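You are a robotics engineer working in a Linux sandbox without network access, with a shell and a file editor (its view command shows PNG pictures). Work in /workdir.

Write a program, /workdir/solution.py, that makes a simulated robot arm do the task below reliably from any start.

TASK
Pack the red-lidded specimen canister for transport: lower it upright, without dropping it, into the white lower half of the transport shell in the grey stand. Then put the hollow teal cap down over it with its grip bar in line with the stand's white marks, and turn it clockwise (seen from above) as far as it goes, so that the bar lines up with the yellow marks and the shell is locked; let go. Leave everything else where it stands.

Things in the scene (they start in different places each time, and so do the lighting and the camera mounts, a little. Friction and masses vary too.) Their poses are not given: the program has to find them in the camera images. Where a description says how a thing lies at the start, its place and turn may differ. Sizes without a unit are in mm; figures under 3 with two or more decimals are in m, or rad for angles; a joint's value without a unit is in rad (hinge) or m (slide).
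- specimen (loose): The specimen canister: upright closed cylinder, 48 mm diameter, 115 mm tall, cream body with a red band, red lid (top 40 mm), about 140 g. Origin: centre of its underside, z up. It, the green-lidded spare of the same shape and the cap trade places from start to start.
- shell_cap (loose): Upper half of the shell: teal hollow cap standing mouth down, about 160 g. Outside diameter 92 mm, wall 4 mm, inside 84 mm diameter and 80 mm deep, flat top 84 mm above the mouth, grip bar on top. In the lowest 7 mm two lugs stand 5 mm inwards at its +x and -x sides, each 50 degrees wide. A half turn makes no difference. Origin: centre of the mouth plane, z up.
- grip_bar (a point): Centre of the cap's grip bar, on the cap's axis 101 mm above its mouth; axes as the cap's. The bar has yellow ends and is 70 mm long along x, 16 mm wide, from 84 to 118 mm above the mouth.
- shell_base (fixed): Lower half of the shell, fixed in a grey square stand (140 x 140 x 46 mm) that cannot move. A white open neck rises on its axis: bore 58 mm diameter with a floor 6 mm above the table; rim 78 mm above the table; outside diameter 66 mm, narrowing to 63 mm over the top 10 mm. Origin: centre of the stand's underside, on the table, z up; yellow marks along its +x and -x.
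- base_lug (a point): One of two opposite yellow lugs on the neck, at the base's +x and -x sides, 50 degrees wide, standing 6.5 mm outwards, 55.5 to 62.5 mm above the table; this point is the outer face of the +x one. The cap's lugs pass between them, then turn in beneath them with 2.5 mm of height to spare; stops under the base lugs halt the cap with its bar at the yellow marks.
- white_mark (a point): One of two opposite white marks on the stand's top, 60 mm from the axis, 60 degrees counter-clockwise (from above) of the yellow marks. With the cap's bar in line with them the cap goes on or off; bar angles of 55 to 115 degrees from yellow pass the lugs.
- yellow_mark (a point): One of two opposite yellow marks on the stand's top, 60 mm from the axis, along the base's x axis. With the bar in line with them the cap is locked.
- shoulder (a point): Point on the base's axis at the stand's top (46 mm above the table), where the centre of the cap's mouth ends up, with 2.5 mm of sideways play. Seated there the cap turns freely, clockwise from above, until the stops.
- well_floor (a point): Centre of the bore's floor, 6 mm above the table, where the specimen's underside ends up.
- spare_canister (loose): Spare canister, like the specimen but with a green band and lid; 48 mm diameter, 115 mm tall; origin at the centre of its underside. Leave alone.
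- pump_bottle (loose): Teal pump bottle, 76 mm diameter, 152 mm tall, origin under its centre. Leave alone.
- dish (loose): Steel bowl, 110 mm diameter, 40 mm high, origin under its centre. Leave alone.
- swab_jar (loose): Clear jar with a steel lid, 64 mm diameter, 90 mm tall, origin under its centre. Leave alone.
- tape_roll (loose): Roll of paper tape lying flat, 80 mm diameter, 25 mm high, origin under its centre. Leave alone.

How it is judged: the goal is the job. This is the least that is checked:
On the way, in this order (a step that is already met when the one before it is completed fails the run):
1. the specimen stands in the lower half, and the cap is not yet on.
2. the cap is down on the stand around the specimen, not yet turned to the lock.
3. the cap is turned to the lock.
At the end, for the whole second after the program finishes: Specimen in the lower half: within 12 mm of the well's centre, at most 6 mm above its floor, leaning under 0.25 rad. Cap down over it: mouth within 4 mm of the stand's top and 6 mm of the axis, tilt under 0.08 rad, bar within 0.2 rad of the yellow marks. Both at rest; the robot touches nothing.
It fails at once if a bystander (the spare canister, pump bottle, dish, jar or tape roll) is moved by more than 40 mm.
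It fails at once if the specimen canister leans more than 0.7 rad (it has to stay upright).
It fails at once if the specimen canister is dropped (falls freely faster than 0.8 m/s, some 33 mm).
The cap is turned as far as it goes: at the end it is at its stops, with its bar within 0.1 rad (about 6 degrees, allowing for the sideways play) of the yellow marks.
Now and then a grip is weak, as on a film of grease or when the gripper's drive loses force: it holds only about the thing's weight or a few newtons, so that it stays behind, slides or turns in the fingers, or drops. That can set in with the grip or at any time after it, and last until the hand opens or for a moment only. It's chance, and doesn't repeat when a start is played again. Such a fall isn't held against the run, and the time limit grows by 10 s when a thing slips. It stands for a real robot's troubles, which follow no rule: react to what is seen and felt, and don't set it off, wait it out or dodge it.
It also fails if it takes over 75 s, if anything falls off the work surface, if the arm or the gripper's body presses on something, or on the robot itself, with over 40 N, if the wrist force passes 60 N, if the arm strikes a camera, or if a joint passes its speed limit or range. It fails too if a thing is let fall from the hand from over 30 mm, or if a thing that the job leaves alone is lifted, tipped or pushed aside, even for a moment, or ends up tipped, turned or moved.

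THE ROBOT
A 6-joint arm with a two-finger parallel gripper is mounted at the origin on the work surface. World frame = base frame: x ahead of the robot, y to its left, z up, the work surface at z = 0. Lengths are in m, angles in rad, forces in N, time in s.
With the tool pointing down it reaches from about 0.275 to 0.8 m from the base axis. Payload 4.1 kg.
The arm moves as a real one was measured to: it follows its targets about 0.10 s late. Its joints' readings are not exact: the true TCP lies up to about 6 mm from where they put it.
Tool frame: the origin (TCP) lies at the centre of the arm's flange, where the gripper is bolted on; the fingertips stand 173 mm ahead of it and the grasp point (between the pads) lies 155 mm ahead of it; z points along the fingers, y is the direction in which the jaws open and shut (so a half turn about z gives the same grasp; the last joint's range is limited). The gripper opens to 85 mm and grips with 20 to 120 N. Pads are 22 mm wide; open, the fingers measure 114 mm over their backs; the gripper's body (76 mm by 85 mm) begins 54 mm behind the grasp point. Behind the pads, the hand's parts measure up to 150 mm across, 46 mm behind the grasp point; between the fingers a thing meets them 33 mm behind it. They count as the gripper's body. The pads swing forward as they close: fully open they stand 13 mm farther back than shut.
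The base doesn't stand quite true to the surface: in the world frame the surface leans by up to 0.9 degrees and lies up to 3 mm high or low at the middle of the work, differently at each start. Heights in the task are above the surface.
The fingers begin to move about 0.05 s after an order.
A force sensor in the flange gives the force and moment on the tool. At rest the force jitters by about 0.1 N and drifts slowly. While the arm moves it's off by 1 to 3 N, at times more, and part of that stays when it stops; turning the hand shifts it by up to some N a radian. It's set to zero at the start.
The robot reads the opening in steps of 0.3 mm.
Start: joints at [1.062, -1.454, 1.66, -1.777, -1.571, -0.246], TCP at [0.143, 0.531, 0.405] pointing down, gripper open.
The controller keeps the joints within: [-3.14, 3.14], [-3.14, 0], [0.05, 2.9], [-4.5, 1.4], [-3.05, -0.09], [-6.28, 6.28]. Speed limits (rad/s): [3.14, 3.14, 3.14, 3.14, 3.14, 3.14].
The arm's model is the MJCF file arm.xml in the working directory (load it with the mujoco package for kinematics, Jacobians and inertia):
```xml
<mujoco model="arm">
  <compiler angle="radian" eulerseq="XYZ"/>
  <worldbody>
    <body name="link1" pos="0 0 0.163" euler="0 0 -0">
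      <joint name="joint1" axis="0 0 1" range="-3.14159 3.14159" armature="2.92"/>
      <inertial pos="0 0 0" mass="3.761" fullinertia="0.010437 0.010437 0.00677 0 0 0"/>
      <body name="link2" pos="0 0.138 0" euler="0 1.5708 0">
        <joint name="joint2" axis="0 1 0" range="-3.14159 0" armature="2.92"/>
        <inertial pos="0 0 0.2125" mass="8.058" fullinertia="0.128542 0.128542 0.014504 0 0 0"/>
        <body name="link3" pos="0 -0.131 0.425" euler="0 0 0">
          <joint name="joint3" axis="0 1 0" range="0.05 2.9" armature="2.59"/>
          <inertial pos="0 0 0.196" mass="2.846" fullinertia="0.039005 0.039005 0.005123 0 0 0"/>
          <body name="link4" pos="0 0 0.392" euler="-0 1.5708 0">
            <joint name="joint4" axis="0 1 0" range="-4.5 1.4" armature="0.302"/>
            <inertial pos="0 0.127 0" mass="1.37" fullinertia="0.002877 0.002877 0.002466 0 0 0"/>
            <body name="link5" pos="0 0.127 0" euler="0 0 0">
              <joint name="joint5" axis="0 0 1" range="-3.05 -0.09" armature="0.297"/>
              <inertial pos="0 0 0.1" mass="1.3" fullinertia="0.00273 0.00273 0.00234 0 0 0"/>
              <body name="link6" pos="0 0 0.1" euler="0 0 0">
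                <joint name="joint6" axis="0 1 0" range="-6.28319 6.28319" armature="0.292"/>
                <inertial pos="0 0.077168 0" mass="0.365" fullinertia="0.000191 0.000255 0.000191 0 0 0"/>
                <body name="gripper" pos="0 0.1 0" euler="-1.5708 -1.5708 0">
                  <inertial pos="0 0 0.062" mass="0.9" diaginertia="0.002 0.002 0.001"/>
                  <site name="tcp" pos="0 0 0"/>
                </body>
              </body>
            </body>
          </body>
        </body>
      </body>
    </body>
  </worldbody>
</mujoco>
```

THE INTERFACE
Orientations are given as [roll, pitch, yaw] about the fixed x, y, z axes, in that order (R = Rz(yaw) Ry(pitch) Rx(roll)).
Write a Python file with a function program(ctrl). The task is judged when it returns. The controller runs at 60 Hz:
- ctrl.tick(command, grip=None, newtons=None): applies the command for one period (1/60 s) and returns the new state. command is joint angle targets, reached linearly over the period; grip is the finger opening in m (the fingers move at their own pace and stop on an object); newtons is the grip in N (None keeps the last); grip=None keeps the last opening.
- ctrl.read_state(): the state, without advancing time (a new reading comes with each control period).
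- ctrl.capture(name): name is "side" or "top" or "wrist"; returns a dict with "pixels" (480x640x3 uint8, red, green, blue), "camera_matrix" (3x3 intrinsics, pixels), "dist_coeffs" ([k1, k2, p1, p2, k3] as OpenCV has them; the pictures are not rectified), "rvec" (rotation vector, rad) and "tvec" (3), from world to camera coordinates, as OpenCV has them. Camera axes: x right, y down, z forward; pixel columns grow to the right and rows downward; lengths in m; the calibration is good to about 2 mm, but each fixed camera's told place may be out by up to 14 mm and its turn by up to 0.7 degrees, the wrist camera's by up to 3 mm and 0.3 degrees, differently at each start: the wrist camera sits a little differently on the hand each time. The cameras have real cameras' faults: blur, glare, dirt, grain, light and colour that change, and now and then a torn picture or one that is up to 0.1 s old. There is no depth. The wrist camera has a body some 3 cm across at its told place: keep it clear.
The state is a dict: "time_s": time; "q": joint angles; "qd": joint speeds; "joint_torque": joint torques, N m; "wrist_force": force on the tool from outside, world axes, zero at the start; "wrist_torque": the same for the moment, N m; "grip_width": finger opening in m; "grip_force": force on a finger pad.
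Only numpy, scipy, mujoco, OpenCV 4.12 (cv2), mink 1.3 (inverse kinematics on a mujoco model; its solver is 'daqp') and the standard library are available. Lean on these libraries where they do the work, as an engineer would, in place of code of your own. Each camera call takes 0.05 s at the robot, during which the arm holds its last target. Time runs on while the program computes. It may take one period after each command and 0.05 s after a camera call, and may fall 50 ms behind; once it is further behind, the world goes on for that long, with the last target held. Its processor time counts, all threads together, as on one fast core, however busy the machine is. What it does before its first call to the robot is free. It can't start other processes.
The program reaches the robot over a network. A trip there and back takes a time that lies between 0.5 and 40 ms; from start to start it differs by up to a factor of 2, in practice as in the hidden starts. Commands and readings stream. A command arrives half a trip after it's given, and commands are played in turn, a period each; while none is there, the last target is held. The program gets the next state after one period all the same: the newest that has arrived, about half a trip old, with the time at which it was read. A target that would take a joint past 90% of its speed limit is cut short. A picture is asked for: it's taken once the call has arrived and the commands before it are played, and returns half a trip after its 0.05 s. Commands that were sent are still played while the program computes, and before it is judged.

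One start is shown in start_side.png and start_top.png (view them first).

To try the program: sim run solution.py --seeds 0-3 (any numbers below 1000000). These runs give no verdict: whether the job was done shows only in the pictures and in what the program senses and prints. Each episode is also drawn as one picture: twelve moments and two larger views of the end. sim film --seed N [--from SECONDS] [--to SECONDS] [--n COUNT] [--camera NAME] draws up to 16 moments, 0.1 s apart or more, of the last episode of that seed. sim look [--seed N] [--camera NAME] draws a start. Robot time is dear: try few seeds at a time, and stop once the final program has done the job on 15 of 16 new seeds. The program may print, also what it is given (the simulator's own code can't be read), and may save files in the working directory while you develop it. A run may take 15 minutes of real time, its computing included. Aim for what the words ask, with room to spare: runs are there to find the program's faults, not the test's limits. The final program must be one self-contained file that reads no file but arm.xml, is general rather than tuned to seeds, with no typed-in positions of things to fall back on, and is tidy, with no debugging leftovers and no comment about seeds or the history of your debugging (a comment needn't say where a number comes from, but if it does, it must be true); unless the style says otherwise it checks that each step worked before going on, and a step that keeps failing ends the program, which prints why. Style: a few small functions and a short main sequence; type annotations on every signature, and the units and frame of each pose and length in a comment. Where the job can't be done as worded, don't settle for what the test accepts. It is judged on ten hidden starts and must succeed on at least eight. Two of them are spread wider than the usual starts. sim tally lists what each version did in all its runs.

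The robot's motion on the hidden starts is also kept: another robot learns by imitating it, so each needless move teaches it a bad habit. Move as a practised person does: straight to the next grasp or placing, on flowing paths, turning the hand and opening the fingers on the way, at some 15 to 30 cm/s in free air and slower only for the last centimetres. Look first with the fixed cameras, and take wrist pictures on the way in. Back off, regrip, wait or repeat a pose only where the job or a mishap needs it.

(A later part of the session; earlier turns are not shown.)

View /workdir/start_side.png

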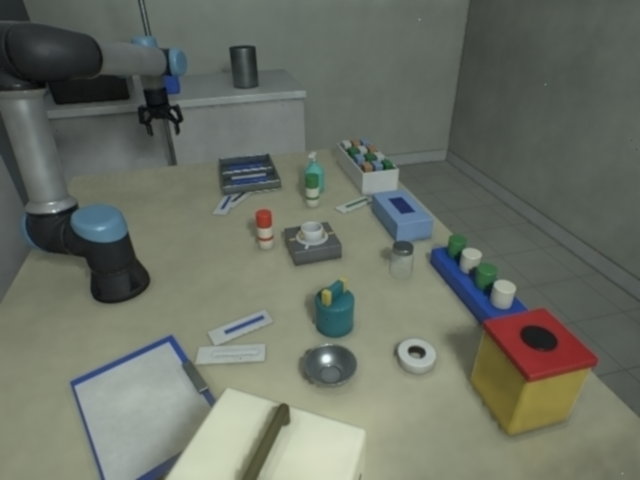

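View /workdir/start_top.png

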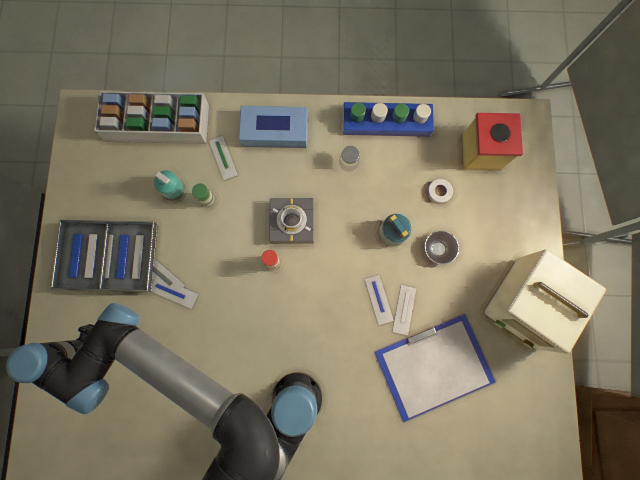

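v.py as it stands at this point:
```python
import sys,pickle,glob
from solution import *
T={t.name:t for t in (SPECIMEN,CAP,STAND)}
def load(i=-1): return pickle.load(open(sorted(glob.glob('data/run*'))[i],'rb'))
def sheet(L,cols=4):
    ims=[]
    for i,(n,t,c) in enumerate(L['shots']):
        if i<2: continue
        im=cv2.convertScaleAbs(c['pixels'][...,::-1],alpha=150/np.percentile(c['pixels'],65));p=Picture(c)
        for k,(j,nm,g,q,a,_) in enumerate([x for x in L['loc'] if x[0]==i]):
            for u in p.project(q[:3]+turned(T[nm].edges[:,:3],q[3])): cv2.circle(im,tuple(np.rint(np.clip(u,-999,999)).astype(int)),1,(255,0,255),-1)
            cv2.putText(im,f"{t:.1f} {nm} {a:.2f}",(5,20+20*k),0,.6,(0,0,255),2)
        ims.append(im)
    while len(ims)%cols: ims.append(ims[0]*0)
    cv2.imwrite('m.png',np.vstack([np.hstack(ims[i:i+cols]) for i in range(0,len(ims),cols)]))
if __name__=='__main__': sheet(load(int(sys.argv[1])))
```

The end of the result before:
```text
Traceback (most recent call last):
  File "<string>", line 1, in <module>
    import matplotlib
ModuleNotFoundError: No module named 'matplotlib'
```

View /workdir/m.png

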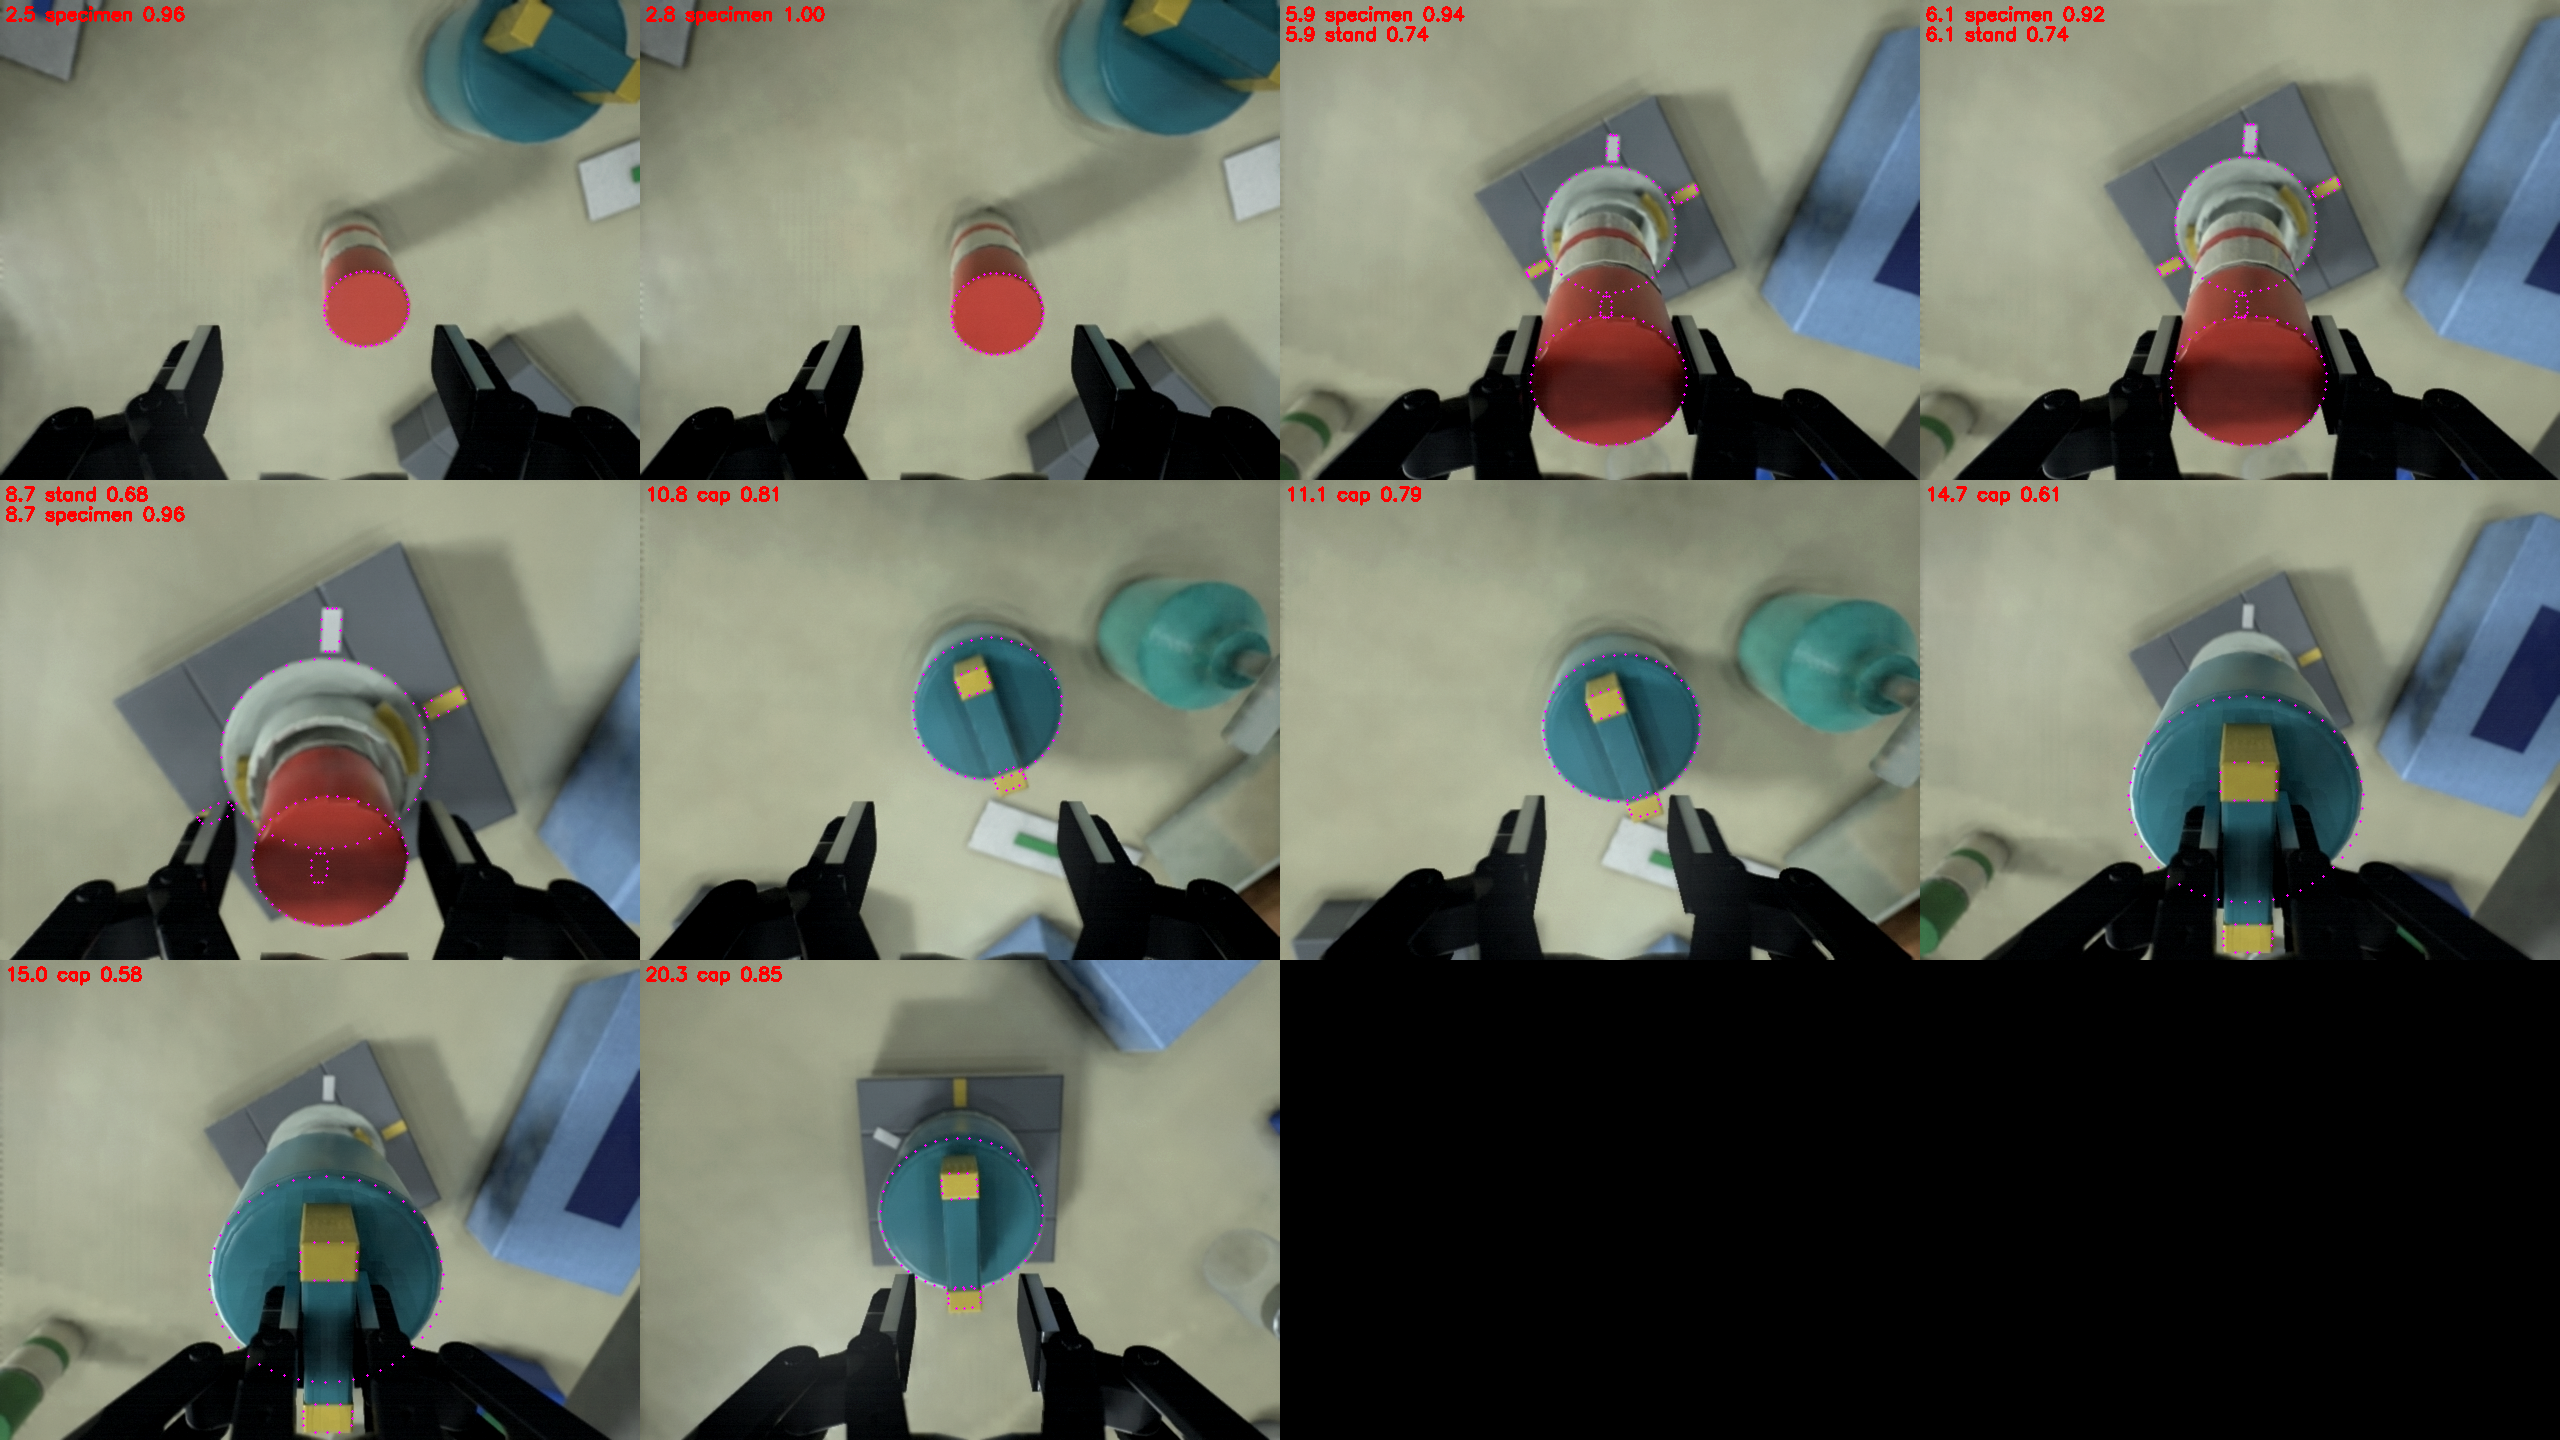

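```bash
cd /workdir; cat > tr.py <<'E'
from v import *
np.set_printoptions(precision=4,suppress=True,linewidth=200)
m=mujoco.MjModel.from_xml_path('arm.xml');D=mujoco.MjData(m)
def fk(q):
    D.qpos[:]=q;mujoco.mj_kinematics(m,D);R=D.site_xmat[0].reshape(3,3)
    return np.r_[D.site_xpos[0]+.155*R[:,2],np.arctan2(R[1,0],R[0,0])]
def trace(L,a,b,k=1):
    for st,q,g in [x for x in L['ticks'] if a<=x[0]['time_s']<=b][::k]:
        print(f"{st['time_s']:.2f}",fk(st['q']),f"{fk(q)[2]:.4f} {fk(q)[3]:.3f}",st['wrist_force'].round(1),st['wrist_torque'].round(2),f"{st['grip_width']:.4f} {st['grip_force']:.0f}")
if __name__=='__main__':
    L=load(int(sys.argv[1]))
    for r in sys.argv[2:]:
        a,b,k=r.split(',');trace(L,float(a),float(b),int(k));print()
E
python tr.py -1 3.7,4.7,4 6.2,8.3,8 8.4,8.8,2 12.2,13,4 15.1,17.1,8 17.15,17.5,2 17.5,19,6 19,19.7,2
cat > cal.py <<'E'
from v import *
np.set_printoptions(precision=4,suppress=True,linewidth=200)
Y=Thing('y',0,0,CAP.edges[48:])
for L in map(load,map(int,sys.argv[1:])):
  for j,nm,g,q,a,t in L['loc']:
    if nm!='cap':continue
    p=Picture(L['shots'][j][2]);qy,ay=refine(p,Y,q)
    eye=-p.rotation.T@p.tvec;e=rim(.0445,.084,TEAL);yaw=np.arctan2(*(eye-qy[:3])[1::-1])
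    u=p.project(qy[:3]+turned(e[:,:3],yaw));n=p.project(qy[:3]+turned(e[:,:3]+.001*e[:,3:6],yaw))-u;s=np.linalg.norm(n,axis=1)
    sh,cl=p.edge_shifts(u,n/s[:,None],e[:,6:],10)
    print(round(t,1),q,qy,round(ay,2),np.where(cl,sh/s,np.nan)[::4].round(1))
E
python cal.py -1
```

```text
3.70 [0.5111 0.195  0.1196 1.5698] 0.1099 1.570 [ 1.   0.8 -0.7] [-0.01 -0.01 -0.02] 0.0750 0
3.77 [0.511  0.195  0.1134 1.5698] 0.1056 1.570 [ 1.4  1.9 -0.6] [-0.   -0.01 -0.01] 0.0750 0
3.83 [0.511  0.195  0.1084 1.5698] 0.1032 1.570 [ 1.1  1.4 -0.6] [-0.01 -0.   -0.01] 0.0750 0
3.90 [0.511  0.195  0.105  1.5698] 0.1023 1.570 [ 0.6  1.4 -0.1] [ 0.   -0.02 -0.01] 0.0750 0
3.97 [0.5109 0.195  0.1031 1.5698] 0.1022 1.570 [ 1.2  1.3 -0.4] [ 0.01 -0.01 -0.02] 0.0750 0
4.03 [0.511  0.195  0.1024 1.5698] 0.1022 1.570 [1.1 1.2 0.2] [ 0.01 -0.01 -0.02] 0.0680 0
4.10 [0.511  0.195  0.1022 1.5698] 0.1022 1.570 [0.9 1.3 0.1] [ 0.01 -0.   -0.01] 0.0587 0
4.17 [0.5111 0.195  0.1022 1.5698] 0.1022 1.570 [1.1 1.3 0.5] [ 0.01 -0.03 -0.01] 0.0485 0
4.23 [0.5112 0.195  0.1024 1.5698] 0.1023 1.570 [1.4 1.2 3.6] [ 0.07 -0.02 -0.01] 0.0471 42
4.30 [0.5112 0.195  0.1025 1.5698] 0.1033 1.570 [1.5 1.5 1.2] [ 0.05 -0.14 -0.02] 0.0471 42
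4.37 [0.5109 0.195  0.1028 1.5698] 0.1073 1.570 [ 1.3  1.  -1.6] [-0.01 -0.   -0.01] 0.0471 42
4.43 [0.5108 0.1949 0.1051 1.5698] 0.1156 1.570 [ 1.1  0.9 -2.6] [-0.03 -0.01 -0.02] 0.0471 42
4.50 [0.5107 0.1949 0.111  1.5698] 0.1283 1.570 [ 1.3  1.7 -2.5] [-0.02 -0.   -0.02] 0.0471 42
4.57 [0.5107 0.1949 0.1211 1.5698] 0.1439 1.570 [ 2.1  1.1 -2.8] [-0.02 -0.   -0.01] 0.0471 42
4.63 [0.5109 0.195  0.1348 1.5698] 0.1605 1.570 [ 3.4  1.4 -2.7] [-0.02 -0.01 -0.01] 0.0471 42
4.70 [0.511  0.195  0.1506 1.5698] 0.1767 1.570 [ 2.3 -0.3 -3.3] [-0.02 -0.   -0.  ] 0.0471 42

6.21 [0.6526 0.0136 0.2007 1.8832] 0.1982 1.882 [ 1.9  3.  -1.7] [-0.02 -0.03 -0.04] 0.0471 41
6.34 [0.6537 0.0124 0.1969 1.8811] 0.1936 1.879 [ 1.1  3.2 -1.6] [ 0.01  0.   -0.04] 0.0471 41
6.47 [0.6552 0.0107 0.1925 1.8787] 0.1886 1.879 [ 2.6  2.7 -1.5] [-0.03 -0.03 -0.03] 0.0471 41
6.61 [0.6556 0.0105 0.187  1.8793] 0.1820 1.880 [ 2.   3.  -1.6] [ 0.   -0.   -0.04] 0.0471 41
6.74 [0.6556 0.0106 0.1805 1.88  ] 0.1754 1.880 [ 2.1  2.1 -0.6] [ 0.   -0.02 -0.04] 0.0471 41
6.88 [0.6556 0.0106 0.1738 1.88  ] 0.1687 1.880 [ 2.6  3.  -1.1] [-0.   -0.01 -0.04] 0.0471 41
7.01 [0.6556 0.0106 0.1672 1.88  ] 0.1620 1.880 [ 1.9  2.6 -1.2] [ 0.   -0.01 -0.05] 0.0471 41
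7.14 [0.6556 0.0106 0.1605 1.88  ] 0.1554 1.880 [ 1.9  3.3 -0.9] [ 0.01 -0.   -0.04] 0.0471 41
7.28 [0.6556 0.0106 0.1538 1.88  ] 0.1487 1.880 [ 2.2  1.9 -1.5] [-0.   -0.01 -0.04] 0.0471 41
7.41 [0.6556 0.0106 0.1472 1.88  ] 0.1420 1.880 [ 1.8  2.1 -0.8] [ 0.01 -0.01 -0.04] 0.0471 41
7.54 [0.6556 0.0106 0.1405 1.88  ] 0.1354 1.880 [ 1.4  2.7 -0.9] [ 0.   -0.01 -0.03] 0.0471 41
7.67 [0.6556 0.0106 0.1338 1.88  ] 0.1287 1.880 [ 2.4  1.9 -1.2] [-0.01 -0.01 -0.04] 0.0471 41
7.81 [0.6556 0.0106 0.1272 1.88  ] 0.1220 1.880 [ 1.9  3.1 -0.4] [-0.01 -0.02 -0.05] 0.0471 41
7.94 [0.6556 0.0106 0.1206 1.88  ] 0.1161 1.880 [ 2.5  2.4 -0.4] [-0.01 -0.01 -0.05] 0.0471 41
8.07 [0.6555 0.0106 0.1151 1.88  ] 0.1124 1.880 [ 1.5  3.2 -0.9] [ 0.01 -0.01 -0.04] 0.0471 41
8.21 [0.6555 0.0106 0.1118 1.88  ] 0.1103 1.880 [ 2.1  3.3 -1.6] [ 0.01 -0.01 -0.04] 0.0471 41

8.41 [0.6556 0.0106 0.1087 1.88  ] 0.1073 1.880 [ 2.2  2.8 -0.9] [ 0.   -0.01 -0.04] 0.0471 41
8.44 [0.6556 0.0106 0.1082 1.88  ] 0.1068 1.880 [ 1.8  2.9 -1.3] [-0.01 -0.01 -0.03] 0.0471 41
8.47 [0.6556 0.0106 0.1077 1.88  ] 0.1063 1.880 [ 2.2  2.8 -1.5] [-0.   -0.01 -0.03] 0.0471 41
8.51 [0.6556 0.0106 0.1073 1.88  ] 0.1058 1.880 [0.5 2.9 7.8] [ 0.04  0.67 -0.05] 0.0471 42
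8.54 [0.6558 0.0106 0.1072 1.88  ] 0.1073 1.880 [-0.6  3.5 11.9] [ 0.05  1.05 -0.04] 0.0471 43
8.57 [0.6559 0.0105 0.1072 1.88  ] 0.1073 1.880 [-0.8  3.1 13.8] [ 0.03  1.21 -0.05] 0.0471 43
8.61 [0.6559 0.0105 0.1072 1.8801] 0.1073 1.880 [ 1.7  3.2 -0.3] [ 0.01  0.03 -0.03] 0.0496 0
8.64 [0.6557 0.0106 0.1071 1.88  ] 0.1073 1.880 [1.7 2.9 0.5] [ 0.01  0.   -0.03] 0.0541 0
8.68 [0.6557 0.0106 0.1071 1.88  ] 0.1073 1.880 [1.8 2.8 0.4] [ 0.01 -0.02 -0.03] 0.0589 0
8.71 [0.6557 0.0106 0.1072 1.88  ] 0.1073 1.880 [1.9 2.7 0.4] [ 0.   -0.   -0.04] 0.0637 0
8.80 [0.6557 0.0106 0.1073 1.88  ] 0.1073 1.880 [1.7 2.9 0.2] [-0.    0.   -0.03] 0.0660 0

12.21 [0.6047 0.3261 0.1157 2.7057] 0.1099 2.706 [1.9 7.9 0.8] [ 0.03 -0.   -0.12] 0.0381 0
12.28 [0.6047 0.3261 0.1118 2.7057] 0.1087 2.706 [ 1.9  7.9 -0.2] [ 0.04 -0.01 -0.11] 0.0381 0
12.34 [0.6047 0.3261 0.1096 2.7057] 0.1084 2.706 [ 2.2  7.1 -0.1] [ 0.03 -0.   -0.11] 0.0381 0
12.41 [0.6047 0.3261 0.1087 2.7057] 0.1084 2.706 [1.6 7.3 0.6] [ 0.03 -0.01 -0.13] 0.0333 0
12.47 [0.6047 0.3261 0.1084 2.7057] 0.1084 2.706 [2.3 9.7 1.9] [ 0.77 -0.23 -0.15] 0.0234 2
12.54 [0.6048 0.3262 0.1086 2.7058] 0.1084 2.706 [2.5 7.9 1.5] [ 0.18 -0.26 -0.11] 0.0155 39
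12.61 [0.6048 0.3262 0.1086 2.7058] 0.1086 2.706 [2.  7.9 2.1] [ 0.    0.   -0.11] 0.0155 39
12.68 [0.6048 0.3261 0.1086 2.7058] 0.1102 2.706 [2.2 7.8 0.2] [ 0.01 -0.06 -0.12] 0.0155 39
12.74 [0.6046 0.3261 0.1092 2.7057] 0.1151 2.706 [ 1.3  7.1 -1.8] [ 0.03 -0.   -0.11] 0.0155 39
12.81 [0.6044 0.326  0.1123 2.7057] 0.1246 2.706 [ 1.7  7.8 -3.5] [ 0.03 -0.02 -0.12] 0.0155 39
12.88 [0.6044 0.326  0.1191 2.7057] 0.1382 2.706 [ 2.4  7.4 -4.2] [ 0.03 -0.01 -0.11] 0.0155 39
12.94 [0.6045 0.326  0.1302 2.7057] 0.1543 2.706 [ 3.   8.3 -2.7] [ 0.02 -0.01 -0.12] 0.0155 39

15.10 [0.6525 0.0116 0.2516 1.8756] 0.2488 1.876 [ 2.   1.9 -2.1] [ 0.   -0.01 -0.03] 0.0155 39
15.23 [0.6536 0.012  0.2471 1.8756] 0.2422 1.876 [ 1.6  2.9 -1.8] [-0.   -0.   -0.04] 0.0155 39
15.37 [0.6547 0.0125 0.2407 1.8756] 0.2358 1.876 [ 2.6  2.  -1.4] [ 0.01 -0.02 -0.04] 0.0155 39
15.50 [0.6551 0.0127 0.2341 1.8756] 0.2288 1.876 [ 2.5  2.6 -1.8] [-0.01 -0.02 -0.04] 0.0155 39
15.63 [0.6551 0.0127 0.2272 1.8756] 0.2221 1.876 [ 1.6  2.4 -2. ] [ 0.   -0.01 -0.04] 0.0155 39
15.77 [0.6551 0.0127 0.2206 1.8756] 0.2155 1.876 [ 2.2  3.5 -2.6] [-0.01 -0.01 -0.04] 0.0155 39
15.90 [0.6551 0.0127 0.2139 1.8756] 0.2088 1.876 [ 2.1  2.7 -2.3] [-0.01  0.   -0.03] 0.0155 39
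16.03 [0.6551 0.0127 0.2072 1.8756] 0.2021 1.876 [ 1.4  2.3 -1.6] [ 0.   -0.01 -0.03] 0.0155 39
16.17 [0.6551 0.0127 0.2006 1.8756] 0.1955 1.876 [ 1.9  3.5 -1.3] [ 0.   -0.02 -0.04] 0.0155 39
16.30 [0.655  0.0127 0.1939 1.8756] 0.1888 1.876 [ 2.1  3.5 -1.5] [ 0.01 -0.01 -0.04] 0.0155 39
16.43 [0.655  0.0127 0.1872 1.8756] 0.1821 1.876 [ 2.2  2.8 -1.4] [ 0.01 -0.   -0.03] 0.0155 39
16.57 [0.655  0.0127 0.1806 1.8756] 0.1755 1.876 [ 1.5  2.8 -1.9] [ 0.   -0.   -0.03] 0.0155 39
16.70 [0.655  0.0127 0.1739 1.8756] 0.1688 1.876 [ 2.   2.8 -1.5] [-0.    0.   -0.04] 0.0155 39
16.83 [0.655  0.0127 0.1672 1.8756] 0.1624 1.876 [ 2.3  3.1 -2.5] [ 0.01 -0.01 -0.04] 0.0155 39
16.97 [0.655  0.0127 0.1612 1.8756] 0.1579 1.876 [ 1.9  2.2 -0.8] [ 0.   -0.02 -0.03] 0.0155 39
17.10 [0.655  0.0127 0.1571 1.8756] 0.1554 1.876 [ 2.   3.  -1.8] [-0.01 -0.01 -0.04] 0.0155 39

17.15 [0.655  0.0127 0.1561 1.8756] 0.1546 1.876 [ 2.4  3.2 -1.8] [ 0.01 -0.01 -0.03] 0.0155 39
17.18 [0.655  0.0127 0.1556 1.8756] 0.1541 1.876 [ 2.   3.2 -1.7] [ 0.   -0.   -0.04] 0.0155 39
17.22 [0.655  0.0127 0.155  1.8756] 0.1536 1.876 [ 2.   3.  -1.8] [ 0.   -0.02 -0.04] 0.0155 39
17.25 [0.655  0.0127 0.1545 1.8756] 0.1531 1.876 [ 2.1  2.9 -1.8] [ 0.01 -0.01 -0.02] 0.0155 39
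17.28 [0.6551 0.0127 0.1542 1.8756] 0.1526 1.876 [1.3 3.9 6.6] [ 0.07  0.47 -0.08] 0.0155 40
17.32 [0.6553 0.0127 0.1541 1.8756] 0.1542 1.876 [ 0.9  4.3 10.2] [ 0.11  0.68 -0.11] 0.0155 41
17.35 [0.6553 0.0127 0.1541 1.8756] 0.1542 1.875 [0.7 3.3 6.5] [-0.15  0.66 -0.1 ] 0.0155 40
17.38 [0.6552 0.0127 0.1542 1.8756] 0.1542 1.874 [1.4 2.7 2.7] [-0.3   0.33 -0.06] 0.0155 40
17.42 [0.6552 0.0126 0.1543 1.8753] 0.1543 1.871 [1.7 2.3 1.4] [-0.32  0.14 -0.03] 0.0155 39
17.45 [0.6552 0.0126 0.1543 1.8745] 0.1544 1.865 [2.1 2.5 1.2] [-0.28  0.03 -0.02] 0.0155 39
17.48 [0.6552 0.0126 0.1543 1.8726] 0.1544 1.855 [2.6 2.5 0.3] [-0.21 -0.06 -0.02] 0.0155 39

17.50 [0.6552 0.0126 0.1543 1.8709] 0.1545 1.849 [2.6 2.6 0. ] [-0.18 -0.08 -0.03] 0.0155 39
17.60 [0.6551 0.0127 0.1544 1.8451] 0.1548 1.785 [ 2.   2.6 -0.9] [-0.04 -0.04 -0.03] 0.0155 39
17.70 [0.655  0.0127 0.1545 1.7841] 0.1549 1.692 [ 2.3  3.3 -2.4] [-0.01 -0.01 -0.03] 0.0155 39
17.80 [0.655  0.0127 0.1546 1.6959] 0.1549 1.592 [ 1.5  1.9 -1.8] [ 0.01 -0.01 -0.02] 0.0155 39
17.90 [0.655  0.0127 0.1547 1.5981] 0.1549 1.492 [ 1.9  1.9 -1.7] [-0.   -0.   -0.02] 0.0155 39
18.00 [0.655  0.0127 0.1546 1.4984] 0.1549 1.392 [ 0.8  0.9 -1.5] [-0.01  0.   -0.01] 0.0155 39
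18.10 [0.655  0.0127 0.1546 1.3985] 0.1549 1.292 [ 1.4  0.4 -1.6] [-0.02 -0.   -0.  ] 0.0155 39
18.20 [0.655  0.0127 0.1546 1.2985] 0.1549 1.192 [ 0.7  0.1 -1.2] [-0.02  0.   -0.  ] 0.0155 39
18.30 [0.655  0.0127 0.1546 1.1985] 0.1549 1.092 [ 0.   0.3 -1.8] [-0.02  0.   -0.  ] 0.0155 39
18.40 [0.655  0.0127 0.1546 1.0987] 0.1549 0.996 [-0.  -1.  -1.9] [-0.02 -0.    0.  ] 0.0155 39
18.50 [0.655  0.0127 0.1547 1.0045] 0.1549 0.922 [-2.1 -0.6 -1. ] [-0.02 -0.    0.01] 0.0155 39
18.60 [0.655  0.0127 0.1546 0.9309] 0.1549 0.880 [-2.3 -0.8 -1.8] [-0.02  0.    0.  ] 0.0155 39
18.70 [0.655  0.0127 0.1547 0.8869] 0.1549 0.860 [-1.8 -1.2 -1.5] [-0.02  0.01  0.  ] 0.0155 39
18.80 [0.655  0.0127 0.1546 0.8628] 0.1549 0.843 [-2.1 -1.1 -1.8] [-0.02  0.01  0.01] 0.0155 39
18.90 [0.655  0.0127 0.1546 0.8448] 0.1549 0.827 [-2.3 -1.5 -1.3] [-0.02  0.02  0.  ] 0.0155 39
19.00 [0.655  0.0127 0.1546 0.8279] 0.1549 0.810 [-2.5 -1.2 -1.9] [-0.03  0.01  0.01] 0.0155 39

19.00 [0.655  0.0127 0.1546 0.8279] 0.1549 0.810 [-2.5 -1.2 -1.9] [-0.03  0.01  0.01] 0.0155 39
19.03 [0.655  0.0127 0.1547 0.8223] 0.1549 0.805 [-2.8 -1.4 -1.5] [-0.02  0.02  0.01] 0.0155 39
19.07 [0.655  0.0127 0.1546 0.8167] 0.1549 0.799 [-2.7 -1.5 -1.9] [-0.02  0.01  0.  ] 0.0155 39
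19.10 [0.655  0.0127 0.1546 0.8112] 0.1549 0.793 [-2.5 -1.  -1.9] [0.   0.02 0.01] 0.0155 39
19.13 [0.655  0.0128 0.1546 0.8056] 0.1549 0.788 [-2.9 -1.1 -1.8] [0.19 0.11 0.03] 0.0155 39
19.17 [0.655  0.0128 0.1546 0.8001] 0.1549 0.782 [-3.5 -0.7 -1.4] [0.37 0.18 0.04] 0.0155 39
19.20 [0.655  0.0129 0.1546 0.7946] 0.1549 0.777 [-3.6  0.2 -0.9] [0.55 0.27 0.07] 0.0155 39
19.23 [0.655  0.0129 0.1546 0.7892] 0.1549 0.771 [-3.2  0.4 -1. ] [0.66 0.35 0.13] 0.0155 39
19.27 [0.6549 0.013  0.1546 0.7837] 0.1549 0.766 [-3.5  0.2 -1.1] [0.58 0.37 0.31] 0.0155 39
19.30 [0.6549 0.013  0.1546 0.7783] 0.1549 0.760 [-3.8  0.3 -1.2] [0.55 0.4  0.5 ] 0.0155 40
19.33 [0.6549 0.013  0.1546 0.773 ] 0.1546 0.776 [-4.   0.2 -0.6] [0.54 0.43 0.66] 0.0155 40
19.37 [0.6549 0.013  0.1546 0.7687] 0.1546 0.776 [-3.8 -0.1 -0.5] [0.5  0.45 0.77] 0.0155 41
19.40 [0.6549 0.013  0.1546 0.77  ] 0.1546 0.776 [-2.1 -1.4 -0. ] [-0.01 -0.01  0.  ] 0.0178 0
19.43 [0.655  0.013  0.1546 0.772 ] 0.1546 0.776 [-2.6 -1.2  0.3] [-0.03  0.01 -0.  ] 0.0226 0
19.47 [0.655  0.013  0.1546 0.7736] 0.1546 0.776 [-2.7 -1.4  0.3] [-0.02  0.01  0.  ] 0.0276 0
19.50 [0.6549 0.013  0.1546 0.7745] 0.1546 0.776 [-2.7 -1.1  0.4] [-0.02  0.    0.  ] 0.0324 0
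19.53 [0.6549 0.013  0.1546 0.775 ] 0.1546 0.776 [-2.4 -1.4  0.2] [-0.02  0.01  0.01] 0.0369 0
19.57 [0.6549 0.013  0.1546 0.7753] 0.1547 0.776 [-2.6 -1.3  0.2] [-0.02  0.01 -0.  ] 0.0378 0
19.60 [0.6549 0.013  0.1546 0.7755] 0.1550 0.776 [-2.6 -1.3  0.3] [-0.02  0.01  0.01] 0.0381 0
19.63 [0.6549 0.013  0.1547 0.7756] 0.1558 0.776 [-2.7 -1.4 -0.2] [-0.02 -0.    0.  ] 0.0381 0
19.67 [0.6549 0.013  0.1548 0.7756] 0.1573 0.776 [-3.  -1.4 -0.1] [-0.02  0.02  0.  ] 0.0381 0
19.70 [0.6549 0.013  0.1552 0.7756] 0.1597 0.776 [-3.  -1.8 -0.2] [-0.02  0.01  0.  ] 0.0381 0

10.8 [ 0.6048  0.3261 -0.0004 -0.4515] [ 0.6043  0.3268  0.0057 -0.4582] 1.0 [-0.2  0.1 -0.1 -0.8 -1.6 -2.4 -4.2 -2.7 -1.9 -1.4  0.4 -0.4]
11.1 [ 0.6047  0.3261 -0.0006 -0.4359] [ 0.6042  0.327   0.0055 -0.4503] 1.0 [ 0.1  0.  -0.1 -1.  -1.5 -2.5 -1.6 -2.5 -2.2 -1.2  0.5 -0.4]
14.7 [0.648  0.017  0.1669 1.8985] [0.6481 0.0169 0.1669 1.8984] 1.0 [ 0.4 -0.1  0.1 -1.1 -2.3  nan  nan  nan -2.6 -1.6 -0.2  0.2]
15.0 [0.6491 0.0101 0.1523 1.8797] [0.6491 0.0101 0.1523 1.8795] 1.0 [-0.2 -0.   0.  -1.  -2.3  nan  nan  nan -2.6 -1.8 -0.1  0.5]
20.3 [0.6508 0.0151 0.0434 0.8168] [0.6527 0.0167 0.0507 0.8174] 1.0 [ 1.  -1.3 -1.5 -1.1 -1.6 -1.7 -1.5 -2.  -2.1 -1.8 -1.2  0.6]
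```

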